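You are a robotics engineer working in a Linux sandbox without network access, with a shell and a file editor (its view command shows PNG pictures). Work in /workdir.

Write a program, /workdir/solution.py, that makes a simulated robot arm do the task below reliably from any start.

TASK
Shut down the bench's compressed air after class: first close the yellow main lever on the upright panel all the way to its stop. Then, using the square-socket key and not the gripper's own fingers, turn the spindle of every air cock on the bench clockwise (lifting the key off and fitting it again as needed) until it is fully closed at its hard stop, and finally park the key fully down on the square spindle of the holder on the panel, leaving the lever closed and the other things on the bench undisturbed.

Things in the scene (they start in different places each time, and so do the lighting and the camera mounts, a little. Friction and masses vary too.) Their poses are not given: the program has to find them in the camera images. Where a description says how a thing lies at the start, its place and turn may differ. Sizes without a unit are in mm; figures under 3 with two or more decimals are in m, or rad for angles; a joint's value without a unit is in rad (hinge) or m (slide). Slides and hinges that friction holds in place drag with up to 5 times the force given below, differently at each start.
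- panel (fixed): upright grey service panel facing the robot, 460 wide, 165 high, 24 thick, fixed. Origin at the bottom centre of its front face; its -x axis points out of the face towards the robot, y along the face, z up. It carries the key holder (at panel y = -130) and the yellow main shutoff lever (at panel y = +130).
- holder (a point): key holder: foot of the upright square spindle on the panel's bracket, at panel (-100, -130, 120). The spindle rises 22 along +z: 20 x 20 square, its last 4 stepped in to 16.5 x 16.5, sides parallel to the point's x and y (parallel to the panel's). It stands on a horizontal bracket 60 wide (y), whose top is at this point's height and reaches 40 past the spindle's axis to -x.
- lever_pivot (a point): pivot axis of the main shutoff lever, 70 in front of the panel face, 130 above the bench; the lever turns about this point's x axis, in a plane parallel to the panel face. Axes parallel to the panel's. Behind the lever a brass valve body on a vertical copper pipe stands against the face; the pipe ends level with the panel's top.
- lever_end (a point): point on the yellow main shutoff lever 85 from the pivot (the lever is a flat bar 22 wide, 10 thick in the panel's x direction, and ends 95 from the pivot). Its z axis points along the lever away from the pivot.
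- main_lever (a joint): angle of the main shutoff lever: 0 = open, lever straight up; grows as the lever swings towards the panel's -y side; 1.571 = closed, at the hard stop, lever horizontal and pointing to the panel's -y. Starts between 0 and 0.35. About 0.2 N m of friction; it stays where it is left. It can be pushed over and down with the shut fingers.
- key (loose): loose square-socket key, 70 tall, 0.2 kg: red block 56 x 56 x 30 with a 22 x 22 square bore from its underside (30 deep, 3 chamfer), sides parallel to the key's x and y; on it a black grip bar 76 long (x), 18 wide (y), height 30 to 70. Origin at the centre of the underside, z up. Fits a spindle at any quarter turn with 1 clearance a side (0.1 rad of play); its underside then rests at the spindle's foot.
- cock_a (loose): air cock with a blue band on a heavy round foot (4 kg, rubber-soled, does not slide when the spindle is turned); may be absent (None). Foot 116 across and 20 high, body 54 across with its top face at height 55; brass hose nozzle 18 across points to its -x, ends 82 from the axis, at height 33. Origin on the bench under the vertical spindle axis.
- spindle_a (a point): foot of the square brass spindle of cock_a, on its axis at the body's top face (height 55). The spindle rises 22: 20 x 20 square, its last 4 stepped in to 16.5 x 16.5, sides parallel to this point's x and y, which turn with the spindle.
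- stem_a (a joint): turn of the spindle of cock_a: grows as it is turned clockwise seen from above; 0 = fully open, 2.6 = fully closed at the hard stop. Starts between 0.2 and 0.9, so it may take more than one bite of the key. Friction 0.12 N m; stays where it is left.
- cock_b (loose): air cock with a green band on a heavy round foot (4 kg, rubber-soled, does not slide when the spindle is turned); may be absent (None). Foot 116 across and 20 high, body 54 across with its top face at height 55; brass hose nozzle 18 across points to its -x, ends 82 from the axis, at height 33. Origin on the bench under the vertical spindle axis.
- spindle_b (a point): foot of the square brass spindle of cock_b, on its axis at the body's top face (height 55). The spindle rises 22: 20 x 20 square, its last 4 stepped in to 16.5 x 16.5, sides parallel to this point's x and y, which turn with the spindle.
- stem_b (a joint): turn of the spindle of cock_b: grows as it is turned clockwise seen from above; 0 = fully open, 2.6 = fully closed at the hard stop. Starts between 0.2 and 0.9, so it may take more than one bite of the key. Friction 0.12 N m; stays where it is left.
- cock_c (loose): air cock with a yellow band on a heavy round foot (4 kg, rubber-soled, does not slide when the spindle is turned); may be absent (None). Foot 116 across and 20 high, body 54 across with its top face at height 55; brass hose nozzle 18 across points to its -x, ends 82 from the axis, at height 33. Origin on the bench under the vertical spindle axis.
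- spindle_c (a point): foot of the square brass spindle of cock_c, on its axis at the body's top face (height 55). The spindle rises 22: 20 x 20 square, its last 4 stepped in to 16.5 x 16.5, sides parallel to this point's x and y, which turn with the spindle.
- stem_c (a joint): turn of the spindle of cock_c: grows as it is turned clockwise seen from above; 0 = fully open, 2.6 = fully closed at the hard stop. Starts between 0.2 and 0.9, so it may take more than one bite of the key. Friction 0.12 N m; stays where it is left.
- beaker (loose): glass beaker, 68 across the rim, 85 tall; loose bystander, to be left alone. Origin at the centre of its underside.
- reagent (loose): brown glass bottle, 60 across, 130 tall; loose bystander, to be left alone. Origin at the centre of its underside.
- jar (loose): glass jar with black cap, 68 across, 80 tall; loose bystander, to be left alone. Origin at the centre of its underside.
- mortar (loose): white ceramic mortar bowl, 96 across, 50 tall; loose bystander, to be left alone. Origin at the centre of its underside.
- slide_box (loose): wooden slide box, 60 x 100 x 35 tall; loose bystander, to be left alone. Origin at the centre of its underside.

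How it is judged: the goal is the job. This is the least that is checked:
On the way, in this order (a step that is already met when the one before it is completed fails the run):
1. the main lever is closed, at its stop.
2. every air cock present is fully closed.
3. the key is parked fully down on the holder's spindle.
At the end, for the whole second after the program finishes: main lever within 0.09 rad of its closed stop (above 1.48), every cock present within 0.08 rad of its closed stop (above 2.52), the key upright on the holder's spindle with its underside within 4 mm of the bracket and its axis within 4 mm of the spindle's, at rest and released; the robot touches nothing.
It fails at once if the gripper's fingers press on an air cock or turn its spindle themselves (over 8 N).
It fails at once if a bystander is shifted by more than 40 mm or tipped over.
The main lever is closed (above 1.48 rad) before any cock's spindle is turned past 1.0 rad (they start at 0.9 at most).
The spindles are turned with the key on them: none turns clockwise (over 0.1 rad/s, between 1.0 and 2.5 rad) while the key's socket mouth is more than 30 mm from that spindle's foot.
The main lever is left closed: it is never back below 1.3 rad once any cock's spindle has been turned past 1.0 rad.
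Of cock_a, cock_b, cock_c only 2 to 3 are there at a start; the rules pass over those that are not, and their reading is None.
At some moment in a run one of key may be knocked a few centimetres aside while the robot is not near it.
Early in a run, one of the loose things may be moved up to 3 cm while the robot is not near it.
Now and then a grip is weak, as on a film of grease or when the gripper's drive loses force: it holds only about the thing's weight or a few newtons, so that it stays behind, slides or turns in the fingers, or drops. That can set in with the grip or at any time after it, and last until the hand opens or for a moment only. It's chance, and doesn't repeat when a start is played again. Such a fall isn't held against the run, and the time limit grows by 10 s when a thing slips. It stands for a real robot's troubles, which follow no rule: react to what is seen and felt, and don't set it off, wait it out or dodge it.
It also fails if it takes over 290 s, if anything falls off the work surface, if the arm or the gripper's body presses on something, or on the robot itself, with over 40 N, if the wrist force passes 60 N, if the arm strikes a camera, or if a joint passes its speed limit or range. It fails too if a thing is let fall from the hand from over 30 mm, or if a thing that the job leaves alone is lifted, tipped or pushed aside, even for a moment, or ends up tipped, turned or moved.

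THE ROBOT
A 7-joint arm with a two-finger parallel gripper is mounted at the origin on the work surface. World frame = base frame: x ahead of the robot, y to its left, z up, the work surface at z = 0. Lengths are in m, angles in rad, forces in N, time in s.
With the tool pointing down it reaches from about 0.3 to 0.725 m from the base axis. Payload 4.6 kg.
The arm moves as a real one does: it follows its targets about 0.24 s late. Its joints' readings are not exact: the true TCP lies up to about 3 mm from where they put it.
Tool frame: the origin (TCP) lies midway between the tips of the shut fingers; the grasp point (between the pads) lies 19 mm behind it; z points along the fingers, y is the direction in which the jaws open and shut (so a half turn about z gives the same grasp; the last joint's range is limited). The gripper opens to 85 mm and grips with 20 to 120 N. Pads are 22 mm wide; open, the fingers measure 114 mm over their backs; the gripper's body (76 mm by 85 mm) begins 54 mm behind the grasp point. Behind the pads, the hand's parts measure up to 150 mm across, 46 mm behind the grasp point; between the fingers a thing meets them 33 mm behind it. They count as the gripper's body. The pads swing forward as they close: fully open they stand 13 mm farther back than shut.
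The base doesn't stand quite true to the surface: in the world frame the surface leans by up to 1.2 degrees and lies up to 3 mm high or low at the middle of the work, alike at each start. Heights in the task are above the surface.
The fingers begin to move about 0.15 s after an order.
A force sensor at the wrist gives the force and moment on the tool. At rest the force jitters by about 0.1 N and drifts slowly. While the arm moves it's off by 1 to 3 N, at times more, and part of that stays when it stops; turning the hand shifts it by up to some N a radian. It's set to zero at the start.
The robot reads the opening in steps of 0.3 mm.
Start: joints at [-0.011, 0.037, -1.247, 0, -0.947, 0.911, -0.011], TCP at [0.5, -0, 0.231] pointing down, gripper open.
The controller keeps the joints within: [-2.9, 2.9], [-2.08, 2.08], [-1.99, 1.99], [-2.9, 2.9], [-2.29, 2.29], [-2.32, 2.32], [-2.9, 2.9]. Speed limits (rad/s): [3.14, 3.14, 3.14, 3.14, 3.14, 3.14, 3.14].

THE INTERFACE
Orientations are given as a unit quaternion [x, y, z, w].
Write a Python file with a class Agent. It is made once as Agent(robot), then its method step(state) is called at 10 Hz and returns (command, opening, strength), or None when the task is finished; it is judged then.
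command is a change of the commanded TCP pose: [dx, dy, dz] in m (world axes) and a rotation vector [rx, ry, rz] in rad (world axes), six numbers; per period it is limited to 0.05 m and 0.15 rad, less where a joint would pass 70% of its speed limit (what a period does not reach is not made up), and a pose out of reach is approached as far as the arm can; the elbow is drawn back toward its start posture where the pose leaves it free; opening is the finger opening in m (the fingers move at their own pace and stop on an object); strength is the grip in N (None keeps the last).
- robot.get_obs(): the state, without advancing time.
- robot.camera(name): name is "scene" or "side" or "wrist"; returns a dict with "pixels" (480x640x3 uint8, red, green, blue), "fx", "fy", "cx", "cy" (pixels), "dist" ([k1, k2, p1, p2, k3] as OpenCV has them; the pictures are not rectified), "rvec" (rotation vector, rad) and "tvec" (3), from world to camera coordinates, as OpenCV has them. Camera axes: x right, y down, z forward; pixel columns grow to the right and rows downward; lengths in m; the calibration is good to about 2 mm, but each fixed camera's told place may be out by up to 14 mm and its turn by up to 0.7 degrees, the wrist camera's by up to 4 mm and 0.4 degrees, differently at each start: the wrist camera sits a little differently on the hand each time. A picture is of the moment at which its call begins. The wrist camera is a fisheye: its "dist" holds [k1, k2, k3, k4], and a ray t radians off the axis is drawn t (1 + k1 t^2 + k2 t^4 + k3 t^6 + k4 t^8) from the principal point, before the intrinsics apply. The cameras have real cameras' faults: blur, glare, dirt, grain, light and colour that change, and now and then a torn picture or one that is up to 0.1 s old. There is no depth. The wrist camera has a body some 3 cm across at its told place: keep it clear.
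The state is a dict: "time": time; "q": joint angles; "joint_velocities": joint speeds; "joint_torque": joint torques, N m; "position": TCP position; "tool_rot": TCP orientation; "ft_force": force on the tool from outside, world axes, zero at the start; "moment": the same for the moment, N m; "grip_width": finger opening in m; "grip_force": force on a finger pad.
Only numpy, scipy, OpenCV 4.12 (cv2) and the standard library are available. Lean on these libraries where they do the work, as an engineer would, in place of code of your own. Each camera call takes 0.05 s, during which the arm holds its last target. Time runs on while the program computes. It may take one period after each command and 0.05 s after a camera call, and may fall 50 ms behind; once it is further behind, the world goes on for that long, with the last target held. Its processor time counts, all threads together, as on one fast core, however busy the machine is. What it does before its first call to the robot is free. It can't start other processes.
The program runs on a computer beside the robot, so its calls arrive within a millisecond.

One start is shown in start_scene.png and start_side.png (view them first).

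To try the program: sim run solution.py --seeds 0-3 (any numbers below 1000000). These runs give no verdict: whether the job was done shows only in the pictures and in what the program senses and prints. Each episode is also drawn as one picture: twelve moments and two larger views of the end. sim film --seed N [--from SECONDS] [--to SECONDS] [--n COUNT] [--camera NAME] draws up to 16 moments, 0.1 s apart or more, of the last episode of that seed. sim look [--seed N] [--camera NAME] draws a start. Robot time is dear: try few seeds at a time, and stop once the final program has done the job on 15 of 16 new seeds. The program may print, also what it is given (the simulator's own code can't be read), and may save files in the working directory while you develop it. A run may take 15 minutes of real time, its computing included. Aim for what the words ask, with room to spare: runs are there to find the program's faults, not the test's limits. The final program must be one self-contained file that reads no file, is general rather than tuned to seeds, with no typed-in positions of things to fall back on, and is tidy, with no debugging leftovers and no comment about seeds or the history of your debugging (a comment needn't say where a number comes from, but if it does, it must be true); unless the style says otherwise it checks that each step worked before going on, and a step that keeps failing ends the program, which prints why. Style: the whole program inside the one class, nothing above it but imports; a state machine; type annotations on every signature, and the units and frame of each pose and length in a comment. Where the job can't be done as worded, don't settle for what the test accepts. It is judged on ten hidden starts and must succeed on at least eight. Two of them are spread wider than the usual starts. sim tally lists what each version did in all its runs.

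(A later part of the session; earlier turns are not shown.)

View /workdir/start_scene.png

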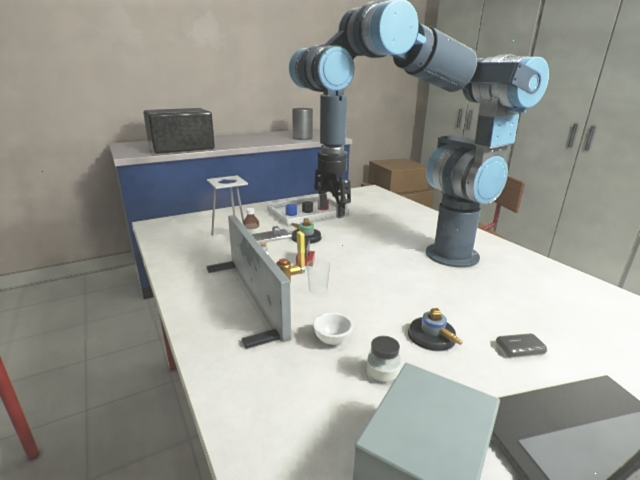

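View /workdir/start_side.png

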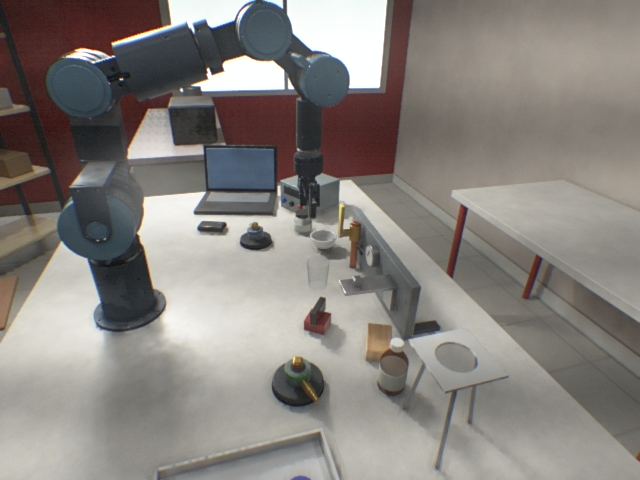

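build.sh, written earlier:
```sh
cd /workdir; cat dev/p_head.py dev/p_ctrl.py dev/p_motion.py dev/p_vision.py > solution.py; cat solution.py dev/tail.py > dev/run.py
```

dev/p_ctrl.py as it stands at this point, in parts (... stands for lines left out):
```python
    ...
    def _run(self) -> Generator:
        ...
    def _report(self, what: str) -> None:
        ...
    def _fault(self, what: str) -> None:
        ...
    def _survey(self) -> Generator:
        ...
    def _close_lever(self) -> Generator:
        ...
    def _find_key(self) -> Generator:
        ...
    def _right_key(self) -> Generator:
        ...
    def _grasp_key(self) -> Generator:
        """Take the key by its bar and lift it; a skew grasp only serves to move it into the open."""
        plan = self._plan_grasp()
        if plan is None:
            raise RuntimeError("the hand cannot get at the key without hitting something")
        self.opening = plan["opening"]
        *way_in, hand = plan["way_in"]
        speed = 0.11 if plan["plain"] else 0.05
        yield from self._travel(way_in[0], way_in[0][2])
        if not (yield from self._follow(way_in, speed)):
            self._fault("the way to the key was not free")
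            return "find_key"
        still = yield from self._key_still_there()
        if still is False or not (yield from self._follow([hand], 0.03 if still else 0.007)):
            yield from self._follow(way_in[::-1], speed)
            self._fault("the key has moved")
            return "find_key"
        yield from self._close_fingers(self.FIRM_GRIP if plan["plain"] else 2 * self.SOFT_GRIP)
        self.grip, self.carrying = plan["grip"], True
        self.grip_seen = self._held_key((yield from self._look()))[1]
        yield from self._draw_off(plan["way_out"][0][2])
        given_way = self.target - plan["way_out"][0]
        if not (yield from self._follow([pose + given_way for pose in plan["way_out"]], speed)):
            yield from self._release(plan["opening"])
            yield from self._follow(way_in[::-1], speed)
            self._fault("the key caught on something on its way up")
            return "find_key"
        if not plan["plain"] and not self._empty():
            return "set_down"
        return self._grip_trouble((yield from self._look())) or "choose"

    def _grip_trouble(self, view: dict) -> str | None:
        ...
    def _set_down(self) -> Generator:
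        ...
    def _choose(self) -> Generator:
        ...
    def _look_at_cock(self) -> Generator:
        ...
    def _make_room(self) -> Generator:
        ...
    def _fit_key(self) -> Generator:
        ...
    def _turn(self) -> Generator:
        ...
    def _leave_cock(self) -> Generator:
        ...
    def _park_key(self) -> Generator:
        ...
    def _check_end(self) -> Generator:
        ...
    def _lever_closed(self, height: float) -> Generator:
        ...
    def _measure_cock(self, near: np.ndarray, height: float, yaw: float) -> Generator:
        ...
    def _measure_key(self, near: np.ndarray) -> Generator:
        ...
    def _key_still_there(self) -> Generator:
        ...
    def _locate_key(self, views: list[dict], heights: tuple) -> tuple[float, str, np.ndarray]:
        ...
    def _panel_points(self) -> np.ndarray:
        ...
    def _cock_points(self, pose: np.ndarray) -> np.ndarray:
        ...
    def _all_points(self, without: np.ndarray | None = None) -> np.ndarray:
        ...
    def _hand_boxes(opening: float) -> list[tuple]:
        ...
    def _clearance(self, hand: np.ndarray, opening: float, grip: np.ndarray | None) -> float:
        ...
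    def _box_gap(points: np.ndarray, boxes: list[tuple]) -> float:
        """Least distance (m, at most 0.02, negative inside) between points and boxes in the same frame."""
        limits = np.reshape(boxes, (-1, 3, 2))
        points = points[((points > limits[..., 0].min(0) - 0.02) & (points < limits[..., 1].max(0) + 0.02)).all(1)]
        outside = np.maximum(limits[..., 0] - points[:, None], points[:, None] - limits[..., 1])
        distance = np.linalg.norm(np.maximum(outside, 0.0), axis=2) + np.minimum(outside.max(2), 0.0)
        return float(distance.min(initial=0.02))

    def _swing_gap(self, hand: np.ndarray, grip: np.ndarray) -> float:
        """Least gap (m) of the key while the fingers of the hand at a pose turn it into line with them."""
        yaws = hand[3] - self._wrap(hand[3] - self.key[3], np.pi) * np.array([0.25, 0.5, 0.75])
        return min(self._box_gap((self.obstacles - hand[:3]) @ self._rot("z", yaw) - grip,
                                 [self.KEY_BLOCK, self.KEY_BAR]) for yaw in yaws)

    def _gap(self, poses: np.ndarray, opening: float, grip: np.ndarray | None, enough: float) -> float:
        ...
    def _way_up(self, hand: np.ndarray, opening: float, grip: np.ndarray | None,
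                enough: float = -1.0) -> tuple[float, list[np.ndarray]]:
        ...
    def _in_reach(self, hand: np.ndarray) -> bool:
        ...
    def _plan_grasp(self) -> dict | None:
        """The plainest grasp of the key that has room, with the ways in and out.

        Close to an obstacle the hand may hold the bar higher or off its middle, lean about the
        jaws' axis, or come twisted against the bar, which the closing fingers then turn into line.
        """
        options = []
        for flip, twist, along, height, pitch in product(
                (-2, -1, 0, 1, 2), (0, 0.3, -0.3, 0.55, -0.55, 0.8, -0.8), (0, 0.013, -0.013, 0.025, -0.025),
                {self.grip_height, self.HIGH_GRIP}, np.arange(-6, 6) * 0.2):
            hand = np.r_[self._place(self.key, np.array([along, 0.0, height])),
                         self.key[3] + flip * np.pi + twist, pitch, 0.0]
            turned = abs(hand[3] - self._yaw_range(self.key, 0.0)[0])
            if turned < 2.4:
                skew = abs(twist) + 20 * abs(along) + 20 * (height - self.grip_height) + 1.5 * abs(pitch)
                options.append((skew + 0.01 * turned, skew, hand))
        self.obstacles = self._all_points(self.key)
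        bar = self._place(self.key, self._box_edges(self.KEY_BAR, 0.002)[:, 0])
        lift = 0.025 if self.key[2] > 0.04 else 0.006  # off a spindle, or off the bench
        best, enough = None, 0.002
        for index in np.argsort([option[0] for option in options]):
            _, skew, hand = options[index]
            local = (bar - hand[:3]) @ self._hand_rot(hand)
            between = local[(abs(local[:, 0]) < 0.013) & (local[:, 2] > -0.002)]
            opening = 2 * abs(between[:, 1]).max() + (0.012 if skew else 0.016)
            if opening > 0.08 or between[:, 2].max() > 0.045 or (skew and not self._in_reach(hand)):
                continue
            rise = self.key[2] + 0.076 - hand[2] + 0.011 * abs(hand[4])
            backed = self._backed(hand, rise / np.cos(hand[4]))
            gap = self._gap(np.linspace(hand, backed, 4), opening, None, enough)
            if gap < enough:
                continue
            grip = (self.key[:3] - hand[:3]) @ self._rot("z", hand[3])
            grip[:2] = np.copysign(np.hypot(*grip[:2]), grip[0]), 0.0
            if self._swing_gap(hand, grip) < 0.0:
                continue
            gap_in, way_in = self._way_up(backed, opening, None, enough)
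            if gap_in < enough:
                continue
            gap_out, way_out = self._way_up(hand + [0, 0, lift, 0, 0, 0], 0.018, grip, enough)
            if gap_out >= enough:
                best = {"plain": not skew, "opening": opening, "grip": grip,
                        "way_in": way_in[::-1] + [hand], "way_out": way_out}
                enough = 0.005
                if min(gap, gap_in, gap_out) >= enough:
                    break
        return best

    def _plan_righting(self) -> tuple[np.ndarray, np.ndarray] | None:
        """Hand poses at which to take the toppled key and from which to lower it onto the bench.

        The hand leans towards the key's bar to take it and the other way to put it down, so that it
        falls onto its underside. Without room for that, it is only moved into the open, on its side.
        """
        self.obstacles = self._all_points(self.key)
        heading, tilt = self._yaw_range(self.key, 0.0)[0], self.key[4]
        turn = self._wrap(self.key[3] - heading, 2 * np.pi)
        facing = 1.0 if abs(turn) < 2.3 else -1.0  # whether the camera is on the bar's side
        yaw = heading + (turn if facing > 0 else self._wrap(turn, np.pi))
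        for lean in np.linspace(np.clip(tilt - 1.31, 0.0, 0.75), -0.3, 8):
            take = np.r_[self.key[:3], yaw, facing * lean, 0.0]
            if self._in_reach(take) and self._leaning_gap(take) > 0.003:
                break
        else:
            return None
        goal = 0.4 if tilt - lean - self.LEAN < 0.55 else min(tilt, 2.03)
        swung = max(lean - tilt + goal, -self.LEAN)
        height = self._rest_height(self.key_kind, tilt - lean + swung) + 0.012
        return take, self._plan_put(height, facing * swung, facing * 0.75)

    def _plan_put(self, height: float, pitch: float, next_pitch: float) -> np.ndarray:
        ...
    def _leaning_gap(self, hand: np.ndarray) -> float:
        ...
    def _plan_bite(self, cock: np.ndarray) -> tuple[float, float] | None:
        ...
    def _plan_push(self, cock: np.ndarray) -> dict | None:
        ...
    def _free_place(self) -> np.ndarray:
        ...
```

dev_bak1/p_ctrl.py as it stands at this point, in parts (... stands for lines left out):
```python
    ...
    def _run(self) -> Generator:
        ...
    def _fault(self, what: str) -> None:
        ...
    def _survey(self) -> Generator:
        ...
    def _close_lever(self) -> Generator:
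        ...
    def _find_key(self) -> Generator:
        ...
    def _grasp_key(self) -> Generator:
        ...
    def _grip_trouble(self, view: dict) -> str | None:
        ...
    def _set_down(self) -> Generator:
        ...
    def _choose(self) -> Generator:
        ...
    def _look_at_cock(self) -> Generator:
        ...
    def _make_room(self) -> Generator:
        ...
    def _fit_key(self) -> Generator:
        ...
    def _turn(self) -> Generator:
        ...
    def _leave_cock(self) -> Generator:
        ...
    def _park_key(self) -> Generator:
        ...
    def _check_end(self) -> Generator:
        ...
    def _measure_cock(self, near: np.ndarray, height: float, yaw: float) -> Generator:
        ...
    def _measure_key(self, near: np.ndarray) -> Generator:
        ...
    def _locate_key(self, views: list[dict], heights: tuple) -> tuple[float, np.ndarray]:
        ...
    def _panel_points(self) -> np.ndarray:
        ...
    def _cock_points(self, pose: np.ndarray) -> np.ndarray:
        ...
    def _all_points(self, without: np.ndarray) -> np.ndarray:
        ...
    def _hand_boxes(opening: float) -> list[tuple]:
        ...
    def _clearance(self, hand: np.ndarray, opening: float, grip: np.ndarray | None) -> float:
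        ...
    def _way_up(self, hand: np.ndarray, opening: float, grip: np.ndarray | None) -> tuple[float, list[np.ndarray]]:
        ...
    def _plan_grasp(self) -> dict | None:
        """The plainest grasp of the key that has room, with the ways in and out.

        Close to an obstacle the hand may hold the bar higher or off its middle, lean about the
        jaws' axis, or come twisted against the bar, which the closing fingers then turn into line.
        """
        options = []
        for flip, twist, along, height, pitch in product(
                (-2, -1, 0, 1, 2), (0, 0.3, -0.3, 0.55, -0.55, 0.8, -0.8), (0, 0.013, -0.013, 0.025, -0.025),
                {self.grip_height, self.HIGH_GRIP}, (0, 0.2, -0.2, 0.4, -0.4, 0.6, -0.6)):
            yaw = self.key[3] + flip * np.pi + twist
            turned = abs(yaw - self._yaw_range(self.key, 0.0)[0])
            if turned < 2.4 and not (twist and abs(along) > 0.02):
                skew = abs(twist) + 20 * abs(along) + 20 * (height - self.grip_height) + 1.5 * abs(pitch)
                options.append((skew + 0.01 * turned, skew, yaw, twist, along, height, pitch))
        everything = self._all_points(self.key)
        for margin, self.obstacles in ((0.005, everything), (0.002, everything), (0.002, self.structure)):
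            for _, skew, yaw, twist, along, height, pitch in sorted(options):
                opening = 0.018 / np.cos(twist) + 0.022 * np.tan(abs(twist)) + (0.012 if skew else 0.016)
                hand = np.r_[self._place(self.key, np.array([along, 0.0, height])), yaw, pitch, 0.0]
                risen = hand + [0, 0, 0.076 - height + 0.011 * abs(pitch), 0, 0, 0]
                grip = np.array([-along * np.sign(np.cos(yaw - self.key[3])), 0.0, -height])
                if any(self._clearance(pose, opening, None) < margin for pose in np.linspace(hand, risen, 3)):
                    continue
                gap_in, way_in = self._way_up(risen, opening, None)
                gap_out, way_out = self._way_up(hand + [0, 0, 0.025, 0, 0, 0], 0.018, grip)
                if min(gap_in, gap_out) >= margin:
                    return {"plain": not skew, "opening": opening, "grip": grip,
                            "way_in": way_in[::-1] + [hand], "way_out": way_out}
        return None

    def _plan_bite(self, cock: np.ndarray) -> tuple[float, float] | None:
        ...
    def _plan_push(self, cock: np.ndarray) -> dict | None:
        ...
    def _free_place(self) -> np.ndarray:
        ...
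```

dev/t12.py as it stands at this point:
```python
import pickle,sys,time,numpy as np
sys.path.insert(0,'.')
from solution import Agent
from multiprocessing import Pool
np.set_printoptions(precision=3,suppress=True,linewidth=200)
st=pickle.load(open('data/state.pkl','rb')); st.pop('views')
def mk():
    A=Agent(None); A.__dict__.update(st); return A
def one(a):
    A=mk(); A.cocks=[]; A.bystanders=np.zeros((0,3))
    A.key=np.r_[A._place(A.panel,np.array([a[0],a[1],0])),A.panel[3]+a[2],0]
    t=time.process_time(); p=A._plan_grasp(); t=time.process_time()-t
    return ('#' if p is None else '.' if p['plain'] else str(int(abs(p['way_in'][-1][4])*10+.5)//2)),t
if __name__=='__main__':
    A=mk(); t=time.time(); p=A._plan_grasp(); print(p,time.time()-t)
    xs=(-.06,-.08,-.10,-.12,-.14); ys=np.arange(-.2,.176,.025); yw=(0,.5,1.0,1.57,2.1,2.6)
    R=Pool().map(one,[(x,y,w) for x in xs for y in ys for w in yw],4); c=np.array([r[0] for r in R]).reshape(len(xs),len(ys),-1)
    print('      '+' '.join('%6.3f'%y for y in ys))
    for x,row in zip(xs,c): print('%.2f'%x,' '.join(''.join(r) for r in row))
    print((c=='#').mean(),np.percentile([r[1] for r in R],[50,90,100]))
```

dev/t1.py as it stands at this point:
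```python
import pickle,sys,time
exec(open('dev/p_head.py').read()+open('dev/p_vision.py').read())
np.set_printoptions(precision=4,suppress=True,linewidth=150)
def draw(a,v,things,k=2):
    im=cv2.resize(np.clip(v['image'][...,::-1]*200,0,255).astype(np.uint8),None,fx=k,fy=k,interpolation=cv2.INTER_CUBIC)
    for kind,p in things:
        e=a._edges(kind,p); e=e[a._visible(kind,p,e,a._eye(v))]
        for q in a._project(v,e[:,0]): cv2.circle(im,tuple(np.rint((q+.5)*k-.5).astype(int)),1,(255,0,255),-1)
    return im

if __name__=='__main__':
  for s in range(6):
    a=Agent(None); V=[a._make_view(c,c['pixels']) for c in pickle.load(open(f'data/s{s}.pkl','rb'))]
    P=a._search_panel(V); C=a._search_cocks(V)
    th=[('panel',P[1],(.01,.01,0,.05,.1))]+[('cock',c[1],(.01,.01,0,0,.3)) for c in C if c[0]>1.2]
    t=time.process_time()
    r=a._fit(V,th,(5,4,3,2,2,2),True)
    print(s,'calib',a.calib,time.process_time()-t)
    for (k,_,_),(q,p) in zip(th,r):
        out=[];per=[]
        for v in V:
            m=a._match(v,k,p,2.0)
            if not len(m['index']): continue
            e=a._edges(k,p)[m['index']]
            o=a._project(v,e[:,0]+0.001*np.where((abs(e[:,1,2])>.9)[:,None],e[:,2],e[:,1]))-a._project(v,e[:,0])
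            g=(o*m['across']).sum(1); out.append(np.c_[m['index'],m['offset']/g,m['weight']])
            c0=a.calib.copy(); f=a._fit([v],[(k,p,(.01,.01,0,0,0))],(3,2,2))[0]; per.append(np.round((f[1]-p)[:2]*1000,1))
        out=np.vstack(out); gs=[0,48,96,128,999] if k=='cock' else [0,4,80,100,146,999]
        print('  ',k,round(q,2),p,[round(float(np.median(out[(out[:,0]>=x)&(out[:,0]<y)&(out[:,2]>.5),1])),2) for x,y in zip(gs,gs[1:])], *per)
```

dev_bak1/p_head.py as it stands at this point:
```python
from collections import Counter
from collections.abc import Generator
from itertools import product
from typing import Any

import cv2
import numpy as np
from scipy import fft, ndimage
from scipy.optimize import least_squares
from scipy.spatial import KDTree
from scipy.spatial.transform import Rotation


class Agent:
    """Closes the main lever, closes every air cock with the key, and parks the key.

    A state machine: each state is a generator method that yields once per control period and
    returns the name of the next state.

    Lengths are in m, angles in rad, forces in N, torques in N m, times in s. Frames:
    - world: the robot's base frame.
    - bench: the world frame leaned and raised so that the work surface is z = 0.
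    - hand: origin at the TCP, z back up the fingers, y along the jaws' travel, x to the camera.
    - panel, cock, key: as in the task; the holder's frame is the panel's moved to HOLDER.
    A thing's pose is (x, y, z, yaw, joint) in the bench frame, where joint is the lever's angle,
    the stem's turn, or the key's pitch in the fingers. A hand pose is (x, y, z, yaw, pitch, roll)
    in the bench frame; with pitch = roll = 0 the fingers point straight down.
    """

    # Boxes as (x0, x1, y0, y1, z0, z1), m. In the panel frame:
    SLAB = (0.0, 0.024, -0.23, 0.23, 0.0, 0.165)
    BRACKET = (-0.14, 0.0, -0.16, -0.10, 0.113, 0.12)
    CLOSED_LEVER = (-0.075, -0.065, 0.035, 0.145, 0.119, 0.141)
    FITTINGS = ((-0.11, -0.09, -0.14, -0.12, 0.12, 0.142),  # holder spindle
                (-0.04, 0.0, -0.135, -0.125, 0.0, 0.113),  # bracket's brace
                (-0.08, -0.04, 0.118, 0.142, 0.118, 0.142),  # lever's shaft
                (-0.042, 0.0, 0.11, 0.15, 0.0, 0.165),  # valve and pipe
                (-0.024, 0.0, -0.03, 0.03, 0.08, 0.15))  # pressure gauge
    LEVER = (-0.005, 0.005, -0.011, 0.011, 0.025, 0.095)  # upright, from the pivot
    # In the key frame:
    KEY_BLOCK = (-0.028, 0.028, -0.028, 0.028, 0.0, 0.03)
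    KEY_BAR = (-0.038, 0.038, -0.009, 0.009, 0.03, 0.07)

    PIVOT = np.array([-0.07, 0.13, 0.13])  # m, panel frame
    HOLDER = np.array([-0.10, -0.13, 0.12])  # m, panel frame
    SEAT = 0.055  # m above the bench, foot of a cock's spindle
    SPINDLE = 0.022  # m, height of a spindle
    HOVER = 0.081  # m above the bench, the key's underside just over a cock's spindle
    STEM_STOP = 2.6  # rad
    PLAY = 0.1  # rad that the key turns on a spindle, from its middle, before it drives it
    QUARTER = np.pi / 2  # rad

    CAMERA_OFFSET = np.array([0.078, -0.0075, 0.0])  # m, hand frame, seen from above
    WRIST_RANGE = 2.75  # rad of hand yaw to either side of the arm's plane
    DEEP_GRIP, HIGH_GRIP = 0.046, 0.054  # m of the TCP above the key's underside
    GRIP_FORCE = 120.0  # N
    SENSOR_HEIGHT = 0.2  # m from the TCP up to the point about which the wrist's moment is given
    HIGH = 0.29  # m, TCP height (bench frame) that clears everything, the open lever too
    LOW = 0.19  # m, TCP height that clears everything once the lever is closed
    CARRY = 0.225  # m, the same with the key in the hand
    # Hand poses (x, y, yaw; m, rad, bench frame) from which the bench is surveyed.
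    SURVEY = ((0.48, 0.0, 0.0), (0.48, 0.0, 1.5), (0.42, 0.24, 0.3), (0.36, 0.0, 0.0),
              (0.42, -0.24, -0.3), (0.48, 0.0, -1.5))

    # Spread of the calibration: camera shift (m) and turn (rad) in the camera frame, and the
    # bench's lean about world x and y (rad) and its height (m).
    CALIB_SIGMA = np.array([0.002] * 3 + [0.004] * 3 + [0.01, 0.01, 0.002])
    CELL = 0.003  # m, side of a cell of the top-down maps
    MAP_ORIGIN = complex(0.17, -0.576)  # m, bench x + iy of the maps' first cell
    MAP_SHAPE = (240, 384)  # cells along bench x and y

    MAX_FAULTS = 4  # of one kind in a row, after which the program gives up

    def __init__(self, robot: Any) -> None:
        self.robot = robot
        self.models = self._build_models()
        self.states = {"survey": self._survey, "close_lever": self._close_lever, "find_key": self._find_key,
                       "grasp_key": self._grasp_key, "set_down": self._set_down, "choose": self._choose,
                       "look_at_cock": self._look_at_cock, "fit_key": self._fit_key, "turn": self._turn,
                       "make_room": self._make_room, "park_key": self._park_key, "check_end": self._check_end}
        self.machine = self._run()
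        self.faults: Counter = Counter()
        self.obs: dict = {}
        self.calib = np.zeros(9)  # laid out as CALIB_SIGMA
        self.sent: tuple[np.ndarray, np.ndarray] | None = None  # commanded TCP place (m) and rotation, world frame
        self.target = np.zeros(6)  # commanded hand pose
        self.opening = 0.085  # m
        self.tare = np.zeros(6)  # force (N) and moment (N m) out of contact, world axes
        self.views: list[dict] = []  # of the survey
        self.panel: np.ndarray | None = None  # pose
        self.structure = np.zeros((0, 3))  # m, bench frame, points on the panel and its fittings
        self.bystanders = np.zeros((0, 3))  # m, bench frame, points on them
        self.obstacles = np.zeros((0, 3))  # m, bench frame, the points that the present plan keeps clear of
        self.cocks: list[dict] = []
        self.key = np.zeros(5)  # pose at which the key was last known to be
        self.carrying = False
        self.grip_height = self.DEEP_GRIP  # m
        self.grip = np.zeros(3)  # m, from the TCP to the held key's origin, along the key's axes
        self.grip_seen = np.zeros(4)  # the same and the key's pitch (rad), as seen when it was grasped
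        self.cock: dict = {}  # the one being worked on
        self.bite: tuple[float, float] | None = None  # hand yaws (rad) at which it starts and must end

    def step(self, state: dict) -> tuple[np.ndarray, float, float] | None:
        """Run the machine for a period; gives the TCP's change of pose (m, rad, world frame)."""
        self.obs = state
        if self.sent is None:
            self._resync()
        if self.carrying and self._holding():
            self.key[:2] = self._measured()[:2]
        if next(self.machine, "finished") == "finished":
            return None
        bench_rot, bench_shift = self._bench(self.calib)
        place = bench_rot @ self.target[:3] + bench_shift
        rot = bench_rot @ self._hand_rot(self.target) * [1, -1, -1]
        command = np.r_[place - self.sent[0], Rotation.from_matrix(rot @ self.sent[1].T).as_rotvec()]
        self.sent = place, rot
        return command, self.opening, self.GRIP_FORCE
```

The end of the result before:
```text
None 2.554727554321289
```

```bash
cd /workdir && python3 - <<'E'
def sub(f,a,b,n=1):
    s=open(f).read(); assert s.count(a)>=1,(f,a); open(f,'w').write(s.replace(a,b) if n==0 else s.replace(a,b,n))
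c='dev/p_ctrl.py'
sub(c,'''    def _swing_gap(self, hand: np.ndarray, grip: np.ndarray) -> float:
        """Least gap (m) of the key while the fingers of the hand at a pose turn it into line with them."""''',
'''    def _swing_gap(self, hand: np.ndarray, grip: np.ndarray, points: np.ndarray) -> float:
        """Least gap (m) between points (m, bench frame) and the key while the hand at a pose turns it into line."""''')
sub(c,'''self._box_gap((self.obstacles - hand[:3]) @ self._rot("z", yaw) - grip,
                                 [self.KEY_BLOCK, self.KEY_BAR]) for yaw in yaws)''','''self._box_gap((points - hand[:3]) @ self._rot("z", yaw) - grip, [self.KEY_BLOCK, self.KEY_BAR])
                   for yaw in yaws)''')
sub(c,'''            if self._swing_gap(hand, grip) < 0.0:
                continue
''','''            rubs = self._swing_gap(hand, grip, self.obstacles) < 0.0
            if rubs and (best or self._swing_gap(hand, grip, self.bystanders) < 0.005):
                continue
''')
sub(c,'''                if min(gap, gap_in, gap_out) >= enough:''','''                if not rubs and min(gap, gap_in, gap_out) >= enough:''')
sub(c,'''        jaws' axis, or come twisted against the bar, which the closing fingers then turn into line.
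''','''        jaws' axis, or come twisted against the bar, which the closing fingers then turn into line.
        A grasp with little room, or one that rubs the key on a fitting, is kept only if none is better.
''')
sub(c,'else 2 * self.SOFT_GRIP)','else self.SOFT_GRIP)')
E
sh dev/build.sh; cat dev/run.py dev/stoptail.py > dev/stop.py; sim run dev/stop.py --seeds 203,100 | cut -c1-720
```

```text
seed 203: ran (40.2 s, 6.65 s of it while the program computed)
  peaks (forces smoothed over 0.04 s; joint_speed as a share of its limit): {'wrist_N': 17.8, 'joint_speed': 0.49}
  printed:
    0 survey -> close_lever [ 0.6187 -0.0444  0.      0.0586  0.0747] calib [ 0.0029  0.0004  0.001   0.0008 -0.0053  0.006  -0.0063  0.0009 -0.0009] cocks [[-0.205, -0.037], [-0.269, -0.267], [-0.144, 0.231]]
    29 s: lever closed: stop felt, seen at 1.54 rad; 3 cocks to close
    14 close_lever -> find_key 1.545
    29 find_key -> grasp_key [0.5513 0.0512 0.     1.0295 0.    ] (0.76, 'key', array([0.5513, 0.0512, 0.    , 1.0295, 0.    ]))
    35 s: gave up in state grasp_key: the hand cannot get at the key without hitting something
    /workdir/data/r_221630791404.pkl
seed 100: ran (83.28 s, 4.18 s of it while the program computed)
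  peaks (forces smoothed over 0.04 s; joint_speed as a share of its limit): {'wrist_N': 33.64, 'joint_speed': 0.49}
  printed:
    0 survey -> close_lever [ 0.6976  0.0024  0.     -0.0163  0.2304] calib [ 0.0018  0.0026 -0.0007  0.0004 -0.0033  0.0107 -0.0041  0.001   0.0015] cocks [[-0.269, 0.077], [-0.209, -0.373], [-0.179, 0.305]]
    30 s: lever closed: stop felt, seen at 1.56 rad; 3 cocks to close
    14 close_lever -> find_key 1.560
    30 find_key -> grasp_key [ 0.5593 -0.1115  0.      3.065   0.    ] (0.95, 'key', array([ 0.5593, -0.1115,  0.    ,  3.065 ,  0.    ]))
    skew {'plain': False, 'opening': np.float64(0.030000000000000027), 'grip': array([ 0.013,  0.   , -0.046]), 'way_in': [array([ 0.5318, -0.1094,  0.225 , -0.0766, -0.4   ,  0.    ]), array([ 0.5318, -0.1094,  0.0804, -0.0766, -0.4   ,  0.    ]), array([ 0.5318, -0.1094,  0.0804, -0.0766, -0.4   ,  0.    ]), array([ 0.5463, -0.1105,  0.046 , -0.0766, -0.4   ,  0.    ])], 'way_out': [array([ 0.5463, -0.1105,  0.052 , -0.0766, -0.4   ,  0.    ]), array([ 0.5473, -0.0505,  0.082 , -0.0766, -0.4   ,  0.    ]), array([ 0.5473, -0.0505,  0.225 , -0.0766, -0.4   ,  0.    ])]}
    36 grasp_key -> set_down [ 0.013  0.    -0.046] [ 0.013 -0.    -0.046  0.   ]
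    58 set_down -> find_key 
    66 find_key -> grasp_key [ 0.3434 -0.1034  0.      0.4384  0.    ] (0.9, 'key', array([ 0.3434, -0.1034,  0.    ,  0.4384,  0.    ]))
    71 grasp_key -> choose [ 0.     0.    -0.046] [-0.0027  0.0006 -0.0491  0.0156]
    /workdir/data/r_221630784369.pkl
seed 100 drawn, picture: /workdir/pics/film_65_100.png
seed 203 drawn, picture: /workdir/pics/film_65_203.png
2 run
```

```bash
cd /workdir && python3 - <<'E'
def sub(f,a,b,n=1):
    s=open(f).read(); assert s.count(a)>=1,(f,a); open(f,'w').write(s.replace(a,b) if n==0 else s.replace(a,b,n))
c='dev/p_ctrl.py'
sub(c,'''        self.obstacles = self._all_points(self.key)
        bar = ''','''        points = self._all_points(self.key)
        local = (points - self.key[:3]) @ self._rot("z", self.key[3])
        self.obstacles = points[(abs(local - [0, 0, 0.035]) > [0.042, 0.032, 0.04]).any(1)]  # none where the key stands
        bar = ''')
E
sh dev/build.sh; export OMP_NUM_THREADS=1 OPENBLAS_NUM_THREADS=1; python3 - <<'E'
exec(open('/workdir/dev/t12.py').read().split("if __name__")[0])
A=mk(); A.structure=A._panel_points(); t=time.time(); print(A._plan_grasp(),time.time()-t)
A=mk(); F=list(A.FITTINGS); F[3:4]=[(-0.042,0,.11,.15,.1,.165),(-0.034,-.008,.117,.143,0,.1)]; A.FITTINGS=F; A.structure=A._panel_points(); t=time.time(); print(A._plan_grasp(),time.time()-t)
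import cv2
sh=pickle.load(open('data/r_221437889233.pkl','rb'))[0]
S=[s for s in sh if s['tag']=='grasp_key'][:2]; print([s['obs']['time'] for s in S])
cv2.imwrite('m0.png',np.hstack([cv2.resize(s['pixels'][130:370,200:440,::-1],None,fx=3.5,fy=3.5,interpolation=cv2.INTER_CUBIC) for s in S]))
E
```

View /workdir/m0.png

```text
{'plain': False, 'opening': np.float64(0.04319197913163656), 'grip': array([ 0.025,  0.   , -0.046]), 'way_in': [array([ 0.514,  0.024,  0.225,  0.232, -0.6  ,  0.   ]), array([ 0.514,  0.024,  0.083,  0.232, -0.6  ,  0.   ]), array([ 0.514,  0.024,  0.083,  0.232, -0.6  ,  0.   ]), array([ 0.538,  0.03 ,  0.046,  0.232, -0.6  ,  0.   ])], 'way_out': [array([ 0.538,  0.03 ,  0.052,  0.232, -0.6  ,  0.   ]), array([ 0.479, -0.038,  0.086,  0.232, -0.6  ,  0.   ]), array([ 0.479, -0.038,  0.225,  0.232, -0.6  ,  0.   ])]} 3.8986928462982178
{'plain': False, 'opening': np.float64(0.0604085253132251), 'grip': array([ 0.013,  0.   , -0.054]), 'way_in': [array([ 0.514,  0.033,  0.225,  0.232, -0.8  ,  0.   ]), array([ 0.514,  0.033,  0.085,  0.232, -0.8  ,  0.   ]), array([ 0.514,  0.033,  0.085,  0.232, -0.8  ,  0.   ]), array([ 0.545,  0.04 ,  0.054,  0.232, -0.8  ,  0.   ])], 'way_out': [array([ 0.545,  0.04 ,  0.06 ,  0.232, -0.8  ,  0.   ]), array([ 0.485, -0.027,  0.094,  0.232, -0.8  ,  0.   ]), array([ 0.485, -0.027,  0.225,  0.232, -0.8  ,  0.   ])]} 2.982914686203003
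[44.825, 53.875]
```

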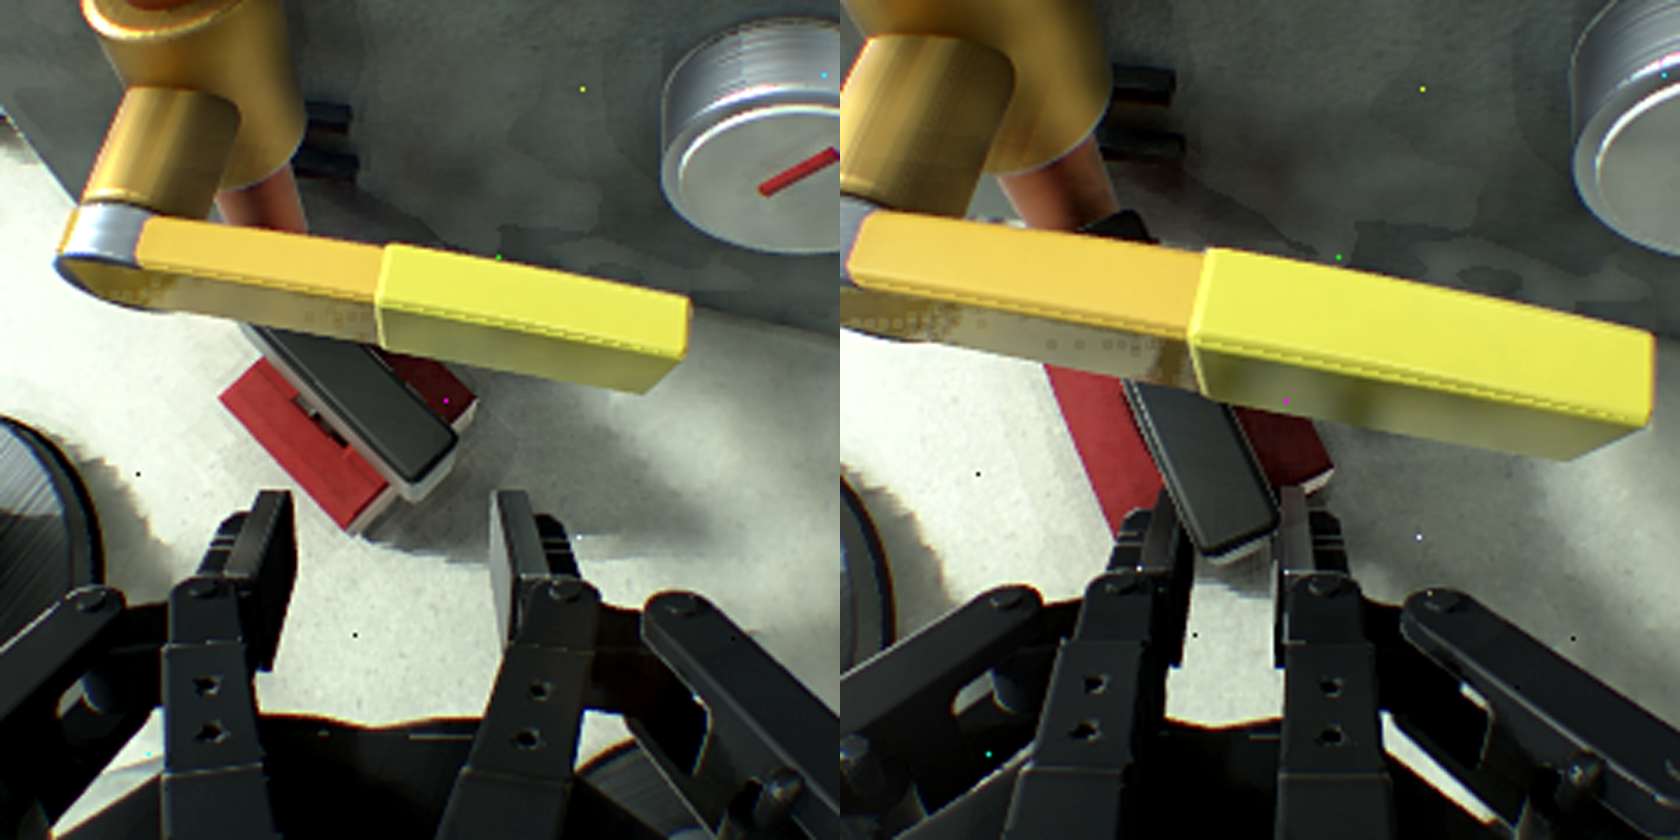

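```bash
cd /workdir && python3 - <<'E'
def sub(f,a,b,n=1):
    s=open(f).read(); assert s.count(a)>=1,(f,a); open(f,'w').write(s.replace(a,b) if n==0 else s.replace(a,b,n))
sub('dev/p_head.py','''                (-0.042, 0.0, 0.11, 0.15, 0.0, 0.165),  # valve and pipe
''','''                (-0.042, 0.0, 0.11, 0.15, 0.095, 0.165),  # valve
                (-0.034, -0.008, 0.117, 0.143, 0.0, 0.095),  # pipe
''')
E
sh dev/build.sh; awk 'length>120{print FILENAME":"FNR": "$0}' dev/p_*.py; sim run dev/run.py --seeds 203 | cut -c1-260
```

```text
seed 203: ran (230.98 s, 7.38 s of it while the program computed)
  peaks (forces smoothed over 0.04 s; joint_speed as a share of its limit): {'wrist_N': 22.87, 'joint_speed': 0.7}
  printed:
    0 survey -> close_lever [ 0.6187 -0.0444  0.      0.0586  0.0747] calib [ 0.0029  0.0004  0.001   0.0008 -0.0053  0.006  -0.0063  0.0009 -0.0009] cocks [[-0.205, -0.037], [-0.269, -0.267], [-0.144, 0.231]]
    29 s: lever closed: stop felt, seen at 1.54 rad; 3 cocks to close
    14 close_lever -> find_key 1.544
    29 find_key -> grasp_key [0.5511 0.0511 0.     1.031  0.    ] (0.71, 'key', array([0.5511, 0.0511, 0.    , 1.031 , 0.    ]))
    skew {'plain': False, 'opening': np.float64(0.06040852531322513), 'grip': array([ 0.013,  0.   , -0.054]), 'way_in': [array([ 0.5136,  0.0327,  0.225 ,  0.231 , -0.8   ,  0.    ]), array([ 0.5136,  0.0327,  0.0848,  0.231 , -0.8   ,  0.    ]), array([ 0.51
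    35 grasp_key -> set_down [ 0.013  0.    -0.054] [ 0.0139  0.0008 -0.0531 -0.0082]
    61 set_down -> find_key 
    70 find_key -> grasp_key [0.3017 0.1986 0.     2.7812 0.    ] (0.9, 'key', array([0.3017, 0.1986, 0.    , 2.7812, 0.    ]))
    75 grasp_key -> choose [ 0.     0.    -0.046] [ 0.0001  0.0003 -0.0494  0.0056]
    87 look_at_cock -> fit_key [0.4615 0.1782 0.     5.82   0.4924] sup 0.88 stops 0 bite [ 2.186  -0.3216] held (0.88, array([ -0.1,   0.1,  -0.3, -35.1]))
    90 fit_key -> turn at 0.055 off [ 0.6 -1.1  0.  -6.4  1. ]
    103 turn -> look_at_cock peakM 0.58
    113 s: cock closed: stop felt 1 time(s), stem seen at 2.63 rad
    112 look_at_cock -> choose [0.4615 0.1783 0.     5.82   2.6288] sup 0.87 stops 1 bite [ 2.186  -0.3216] held (0.82, array([-0.6,  0.1, -0.7,  3.7]))
    113 look_at_cock -> fit_key [ 0.4159 -0.0931  0.      2.12    0.7028] sup 0.89 stops 0 bite [ 1.4172 -0.88  ] held (0.78, array([ -0.2,   0.1,  -0.3, -33.2]))
    116 fit_key -> turn at 0.055 off [ 0.3 -1.3  0.   7.   1. ]
    128 turn -> look_at_cock peakM 0.62
    138 s: cock closed: stop felt 1 time(s), stem seen at 2.61 rad
    137 look_at_cock -> choose [ 0.4157 -0.0926  0.      2.14    2.6082] sup 0.88 stops 1 bite [ 1.4172 -0.88  ] held (0.84, array([-0.5,  0.2, -0.1,  4.2]))
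    139 look_at_cock -> fit_key [ 0.366  -0.3267  0.      3.28    0.3741] sup 0.90 stops 0 bite [-0.2356 -2.8616] held (0.83, array([-0.7, -0. , -1.5,  3.5]))
    141 fit_key -> turn at 0.055 off [-1.2 -0.9  0.  26.6  1. ]
    154 turn -> look_at_cock peakM 0.82
    165 s: cock closed: stop felt 1 time(s), stem seen at 2.59 rad
    163 look_at_cock -> choose [ 0.3658 -0.3269  0.      3.28    2.588 ] sup 0.91 stops 1 bite [-0.2356 -2.8616] held (0.83, array([-0.3,  0.2, -0.3,  1.2]))
    165 park_key -> check_end at  off [ 0.2 -0.   0.   0.1  0. ]
    185 s: the lever was knocked off its stop
    179 check_end -> close_lever [ 0.5268 -0.181   0.12   -1.5122  0.    ] (0.83, 'key', array([ 0.5273, -0.1812,  0.12  ,  1.6273,  0.    ]))
    195 s: lever closed: stop felt, seen at 1.54 rad; 3 cocks to close
    185 close_lever -> find_key 1.543
    195 find_key -> grasp_key [ 0.5267 -0.1811  0.12    1.6357  0.    ] (0.83, 'key', array([ 0.5267, -0.1811,  0.12  ,  1.6357,  0.    ]))
    199 grasp_key -> choose [ 0.     0.    -0.046] [-0.0014  0.0004 -0.0486  0.0137]
    210 park_key -> check_end at  off [0.2 0.  0.  0.1 0. ]
    230 s: key parked: seen 0.6 mm from the holder's foot; lever seen at 1.53 rad
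    223 check_end -> done [ 0.5268 -0.181   0.12   -1.5122  0.    ] (0.88, 'key', array([ 0.5274, -0.1812,  0.12  ,  1.6265,  0.    ]))
    /workdir/data/r_221748750918.pkl
seed 203 drawn, picture: /workdir/pics/film_66_203.png
1 run
```

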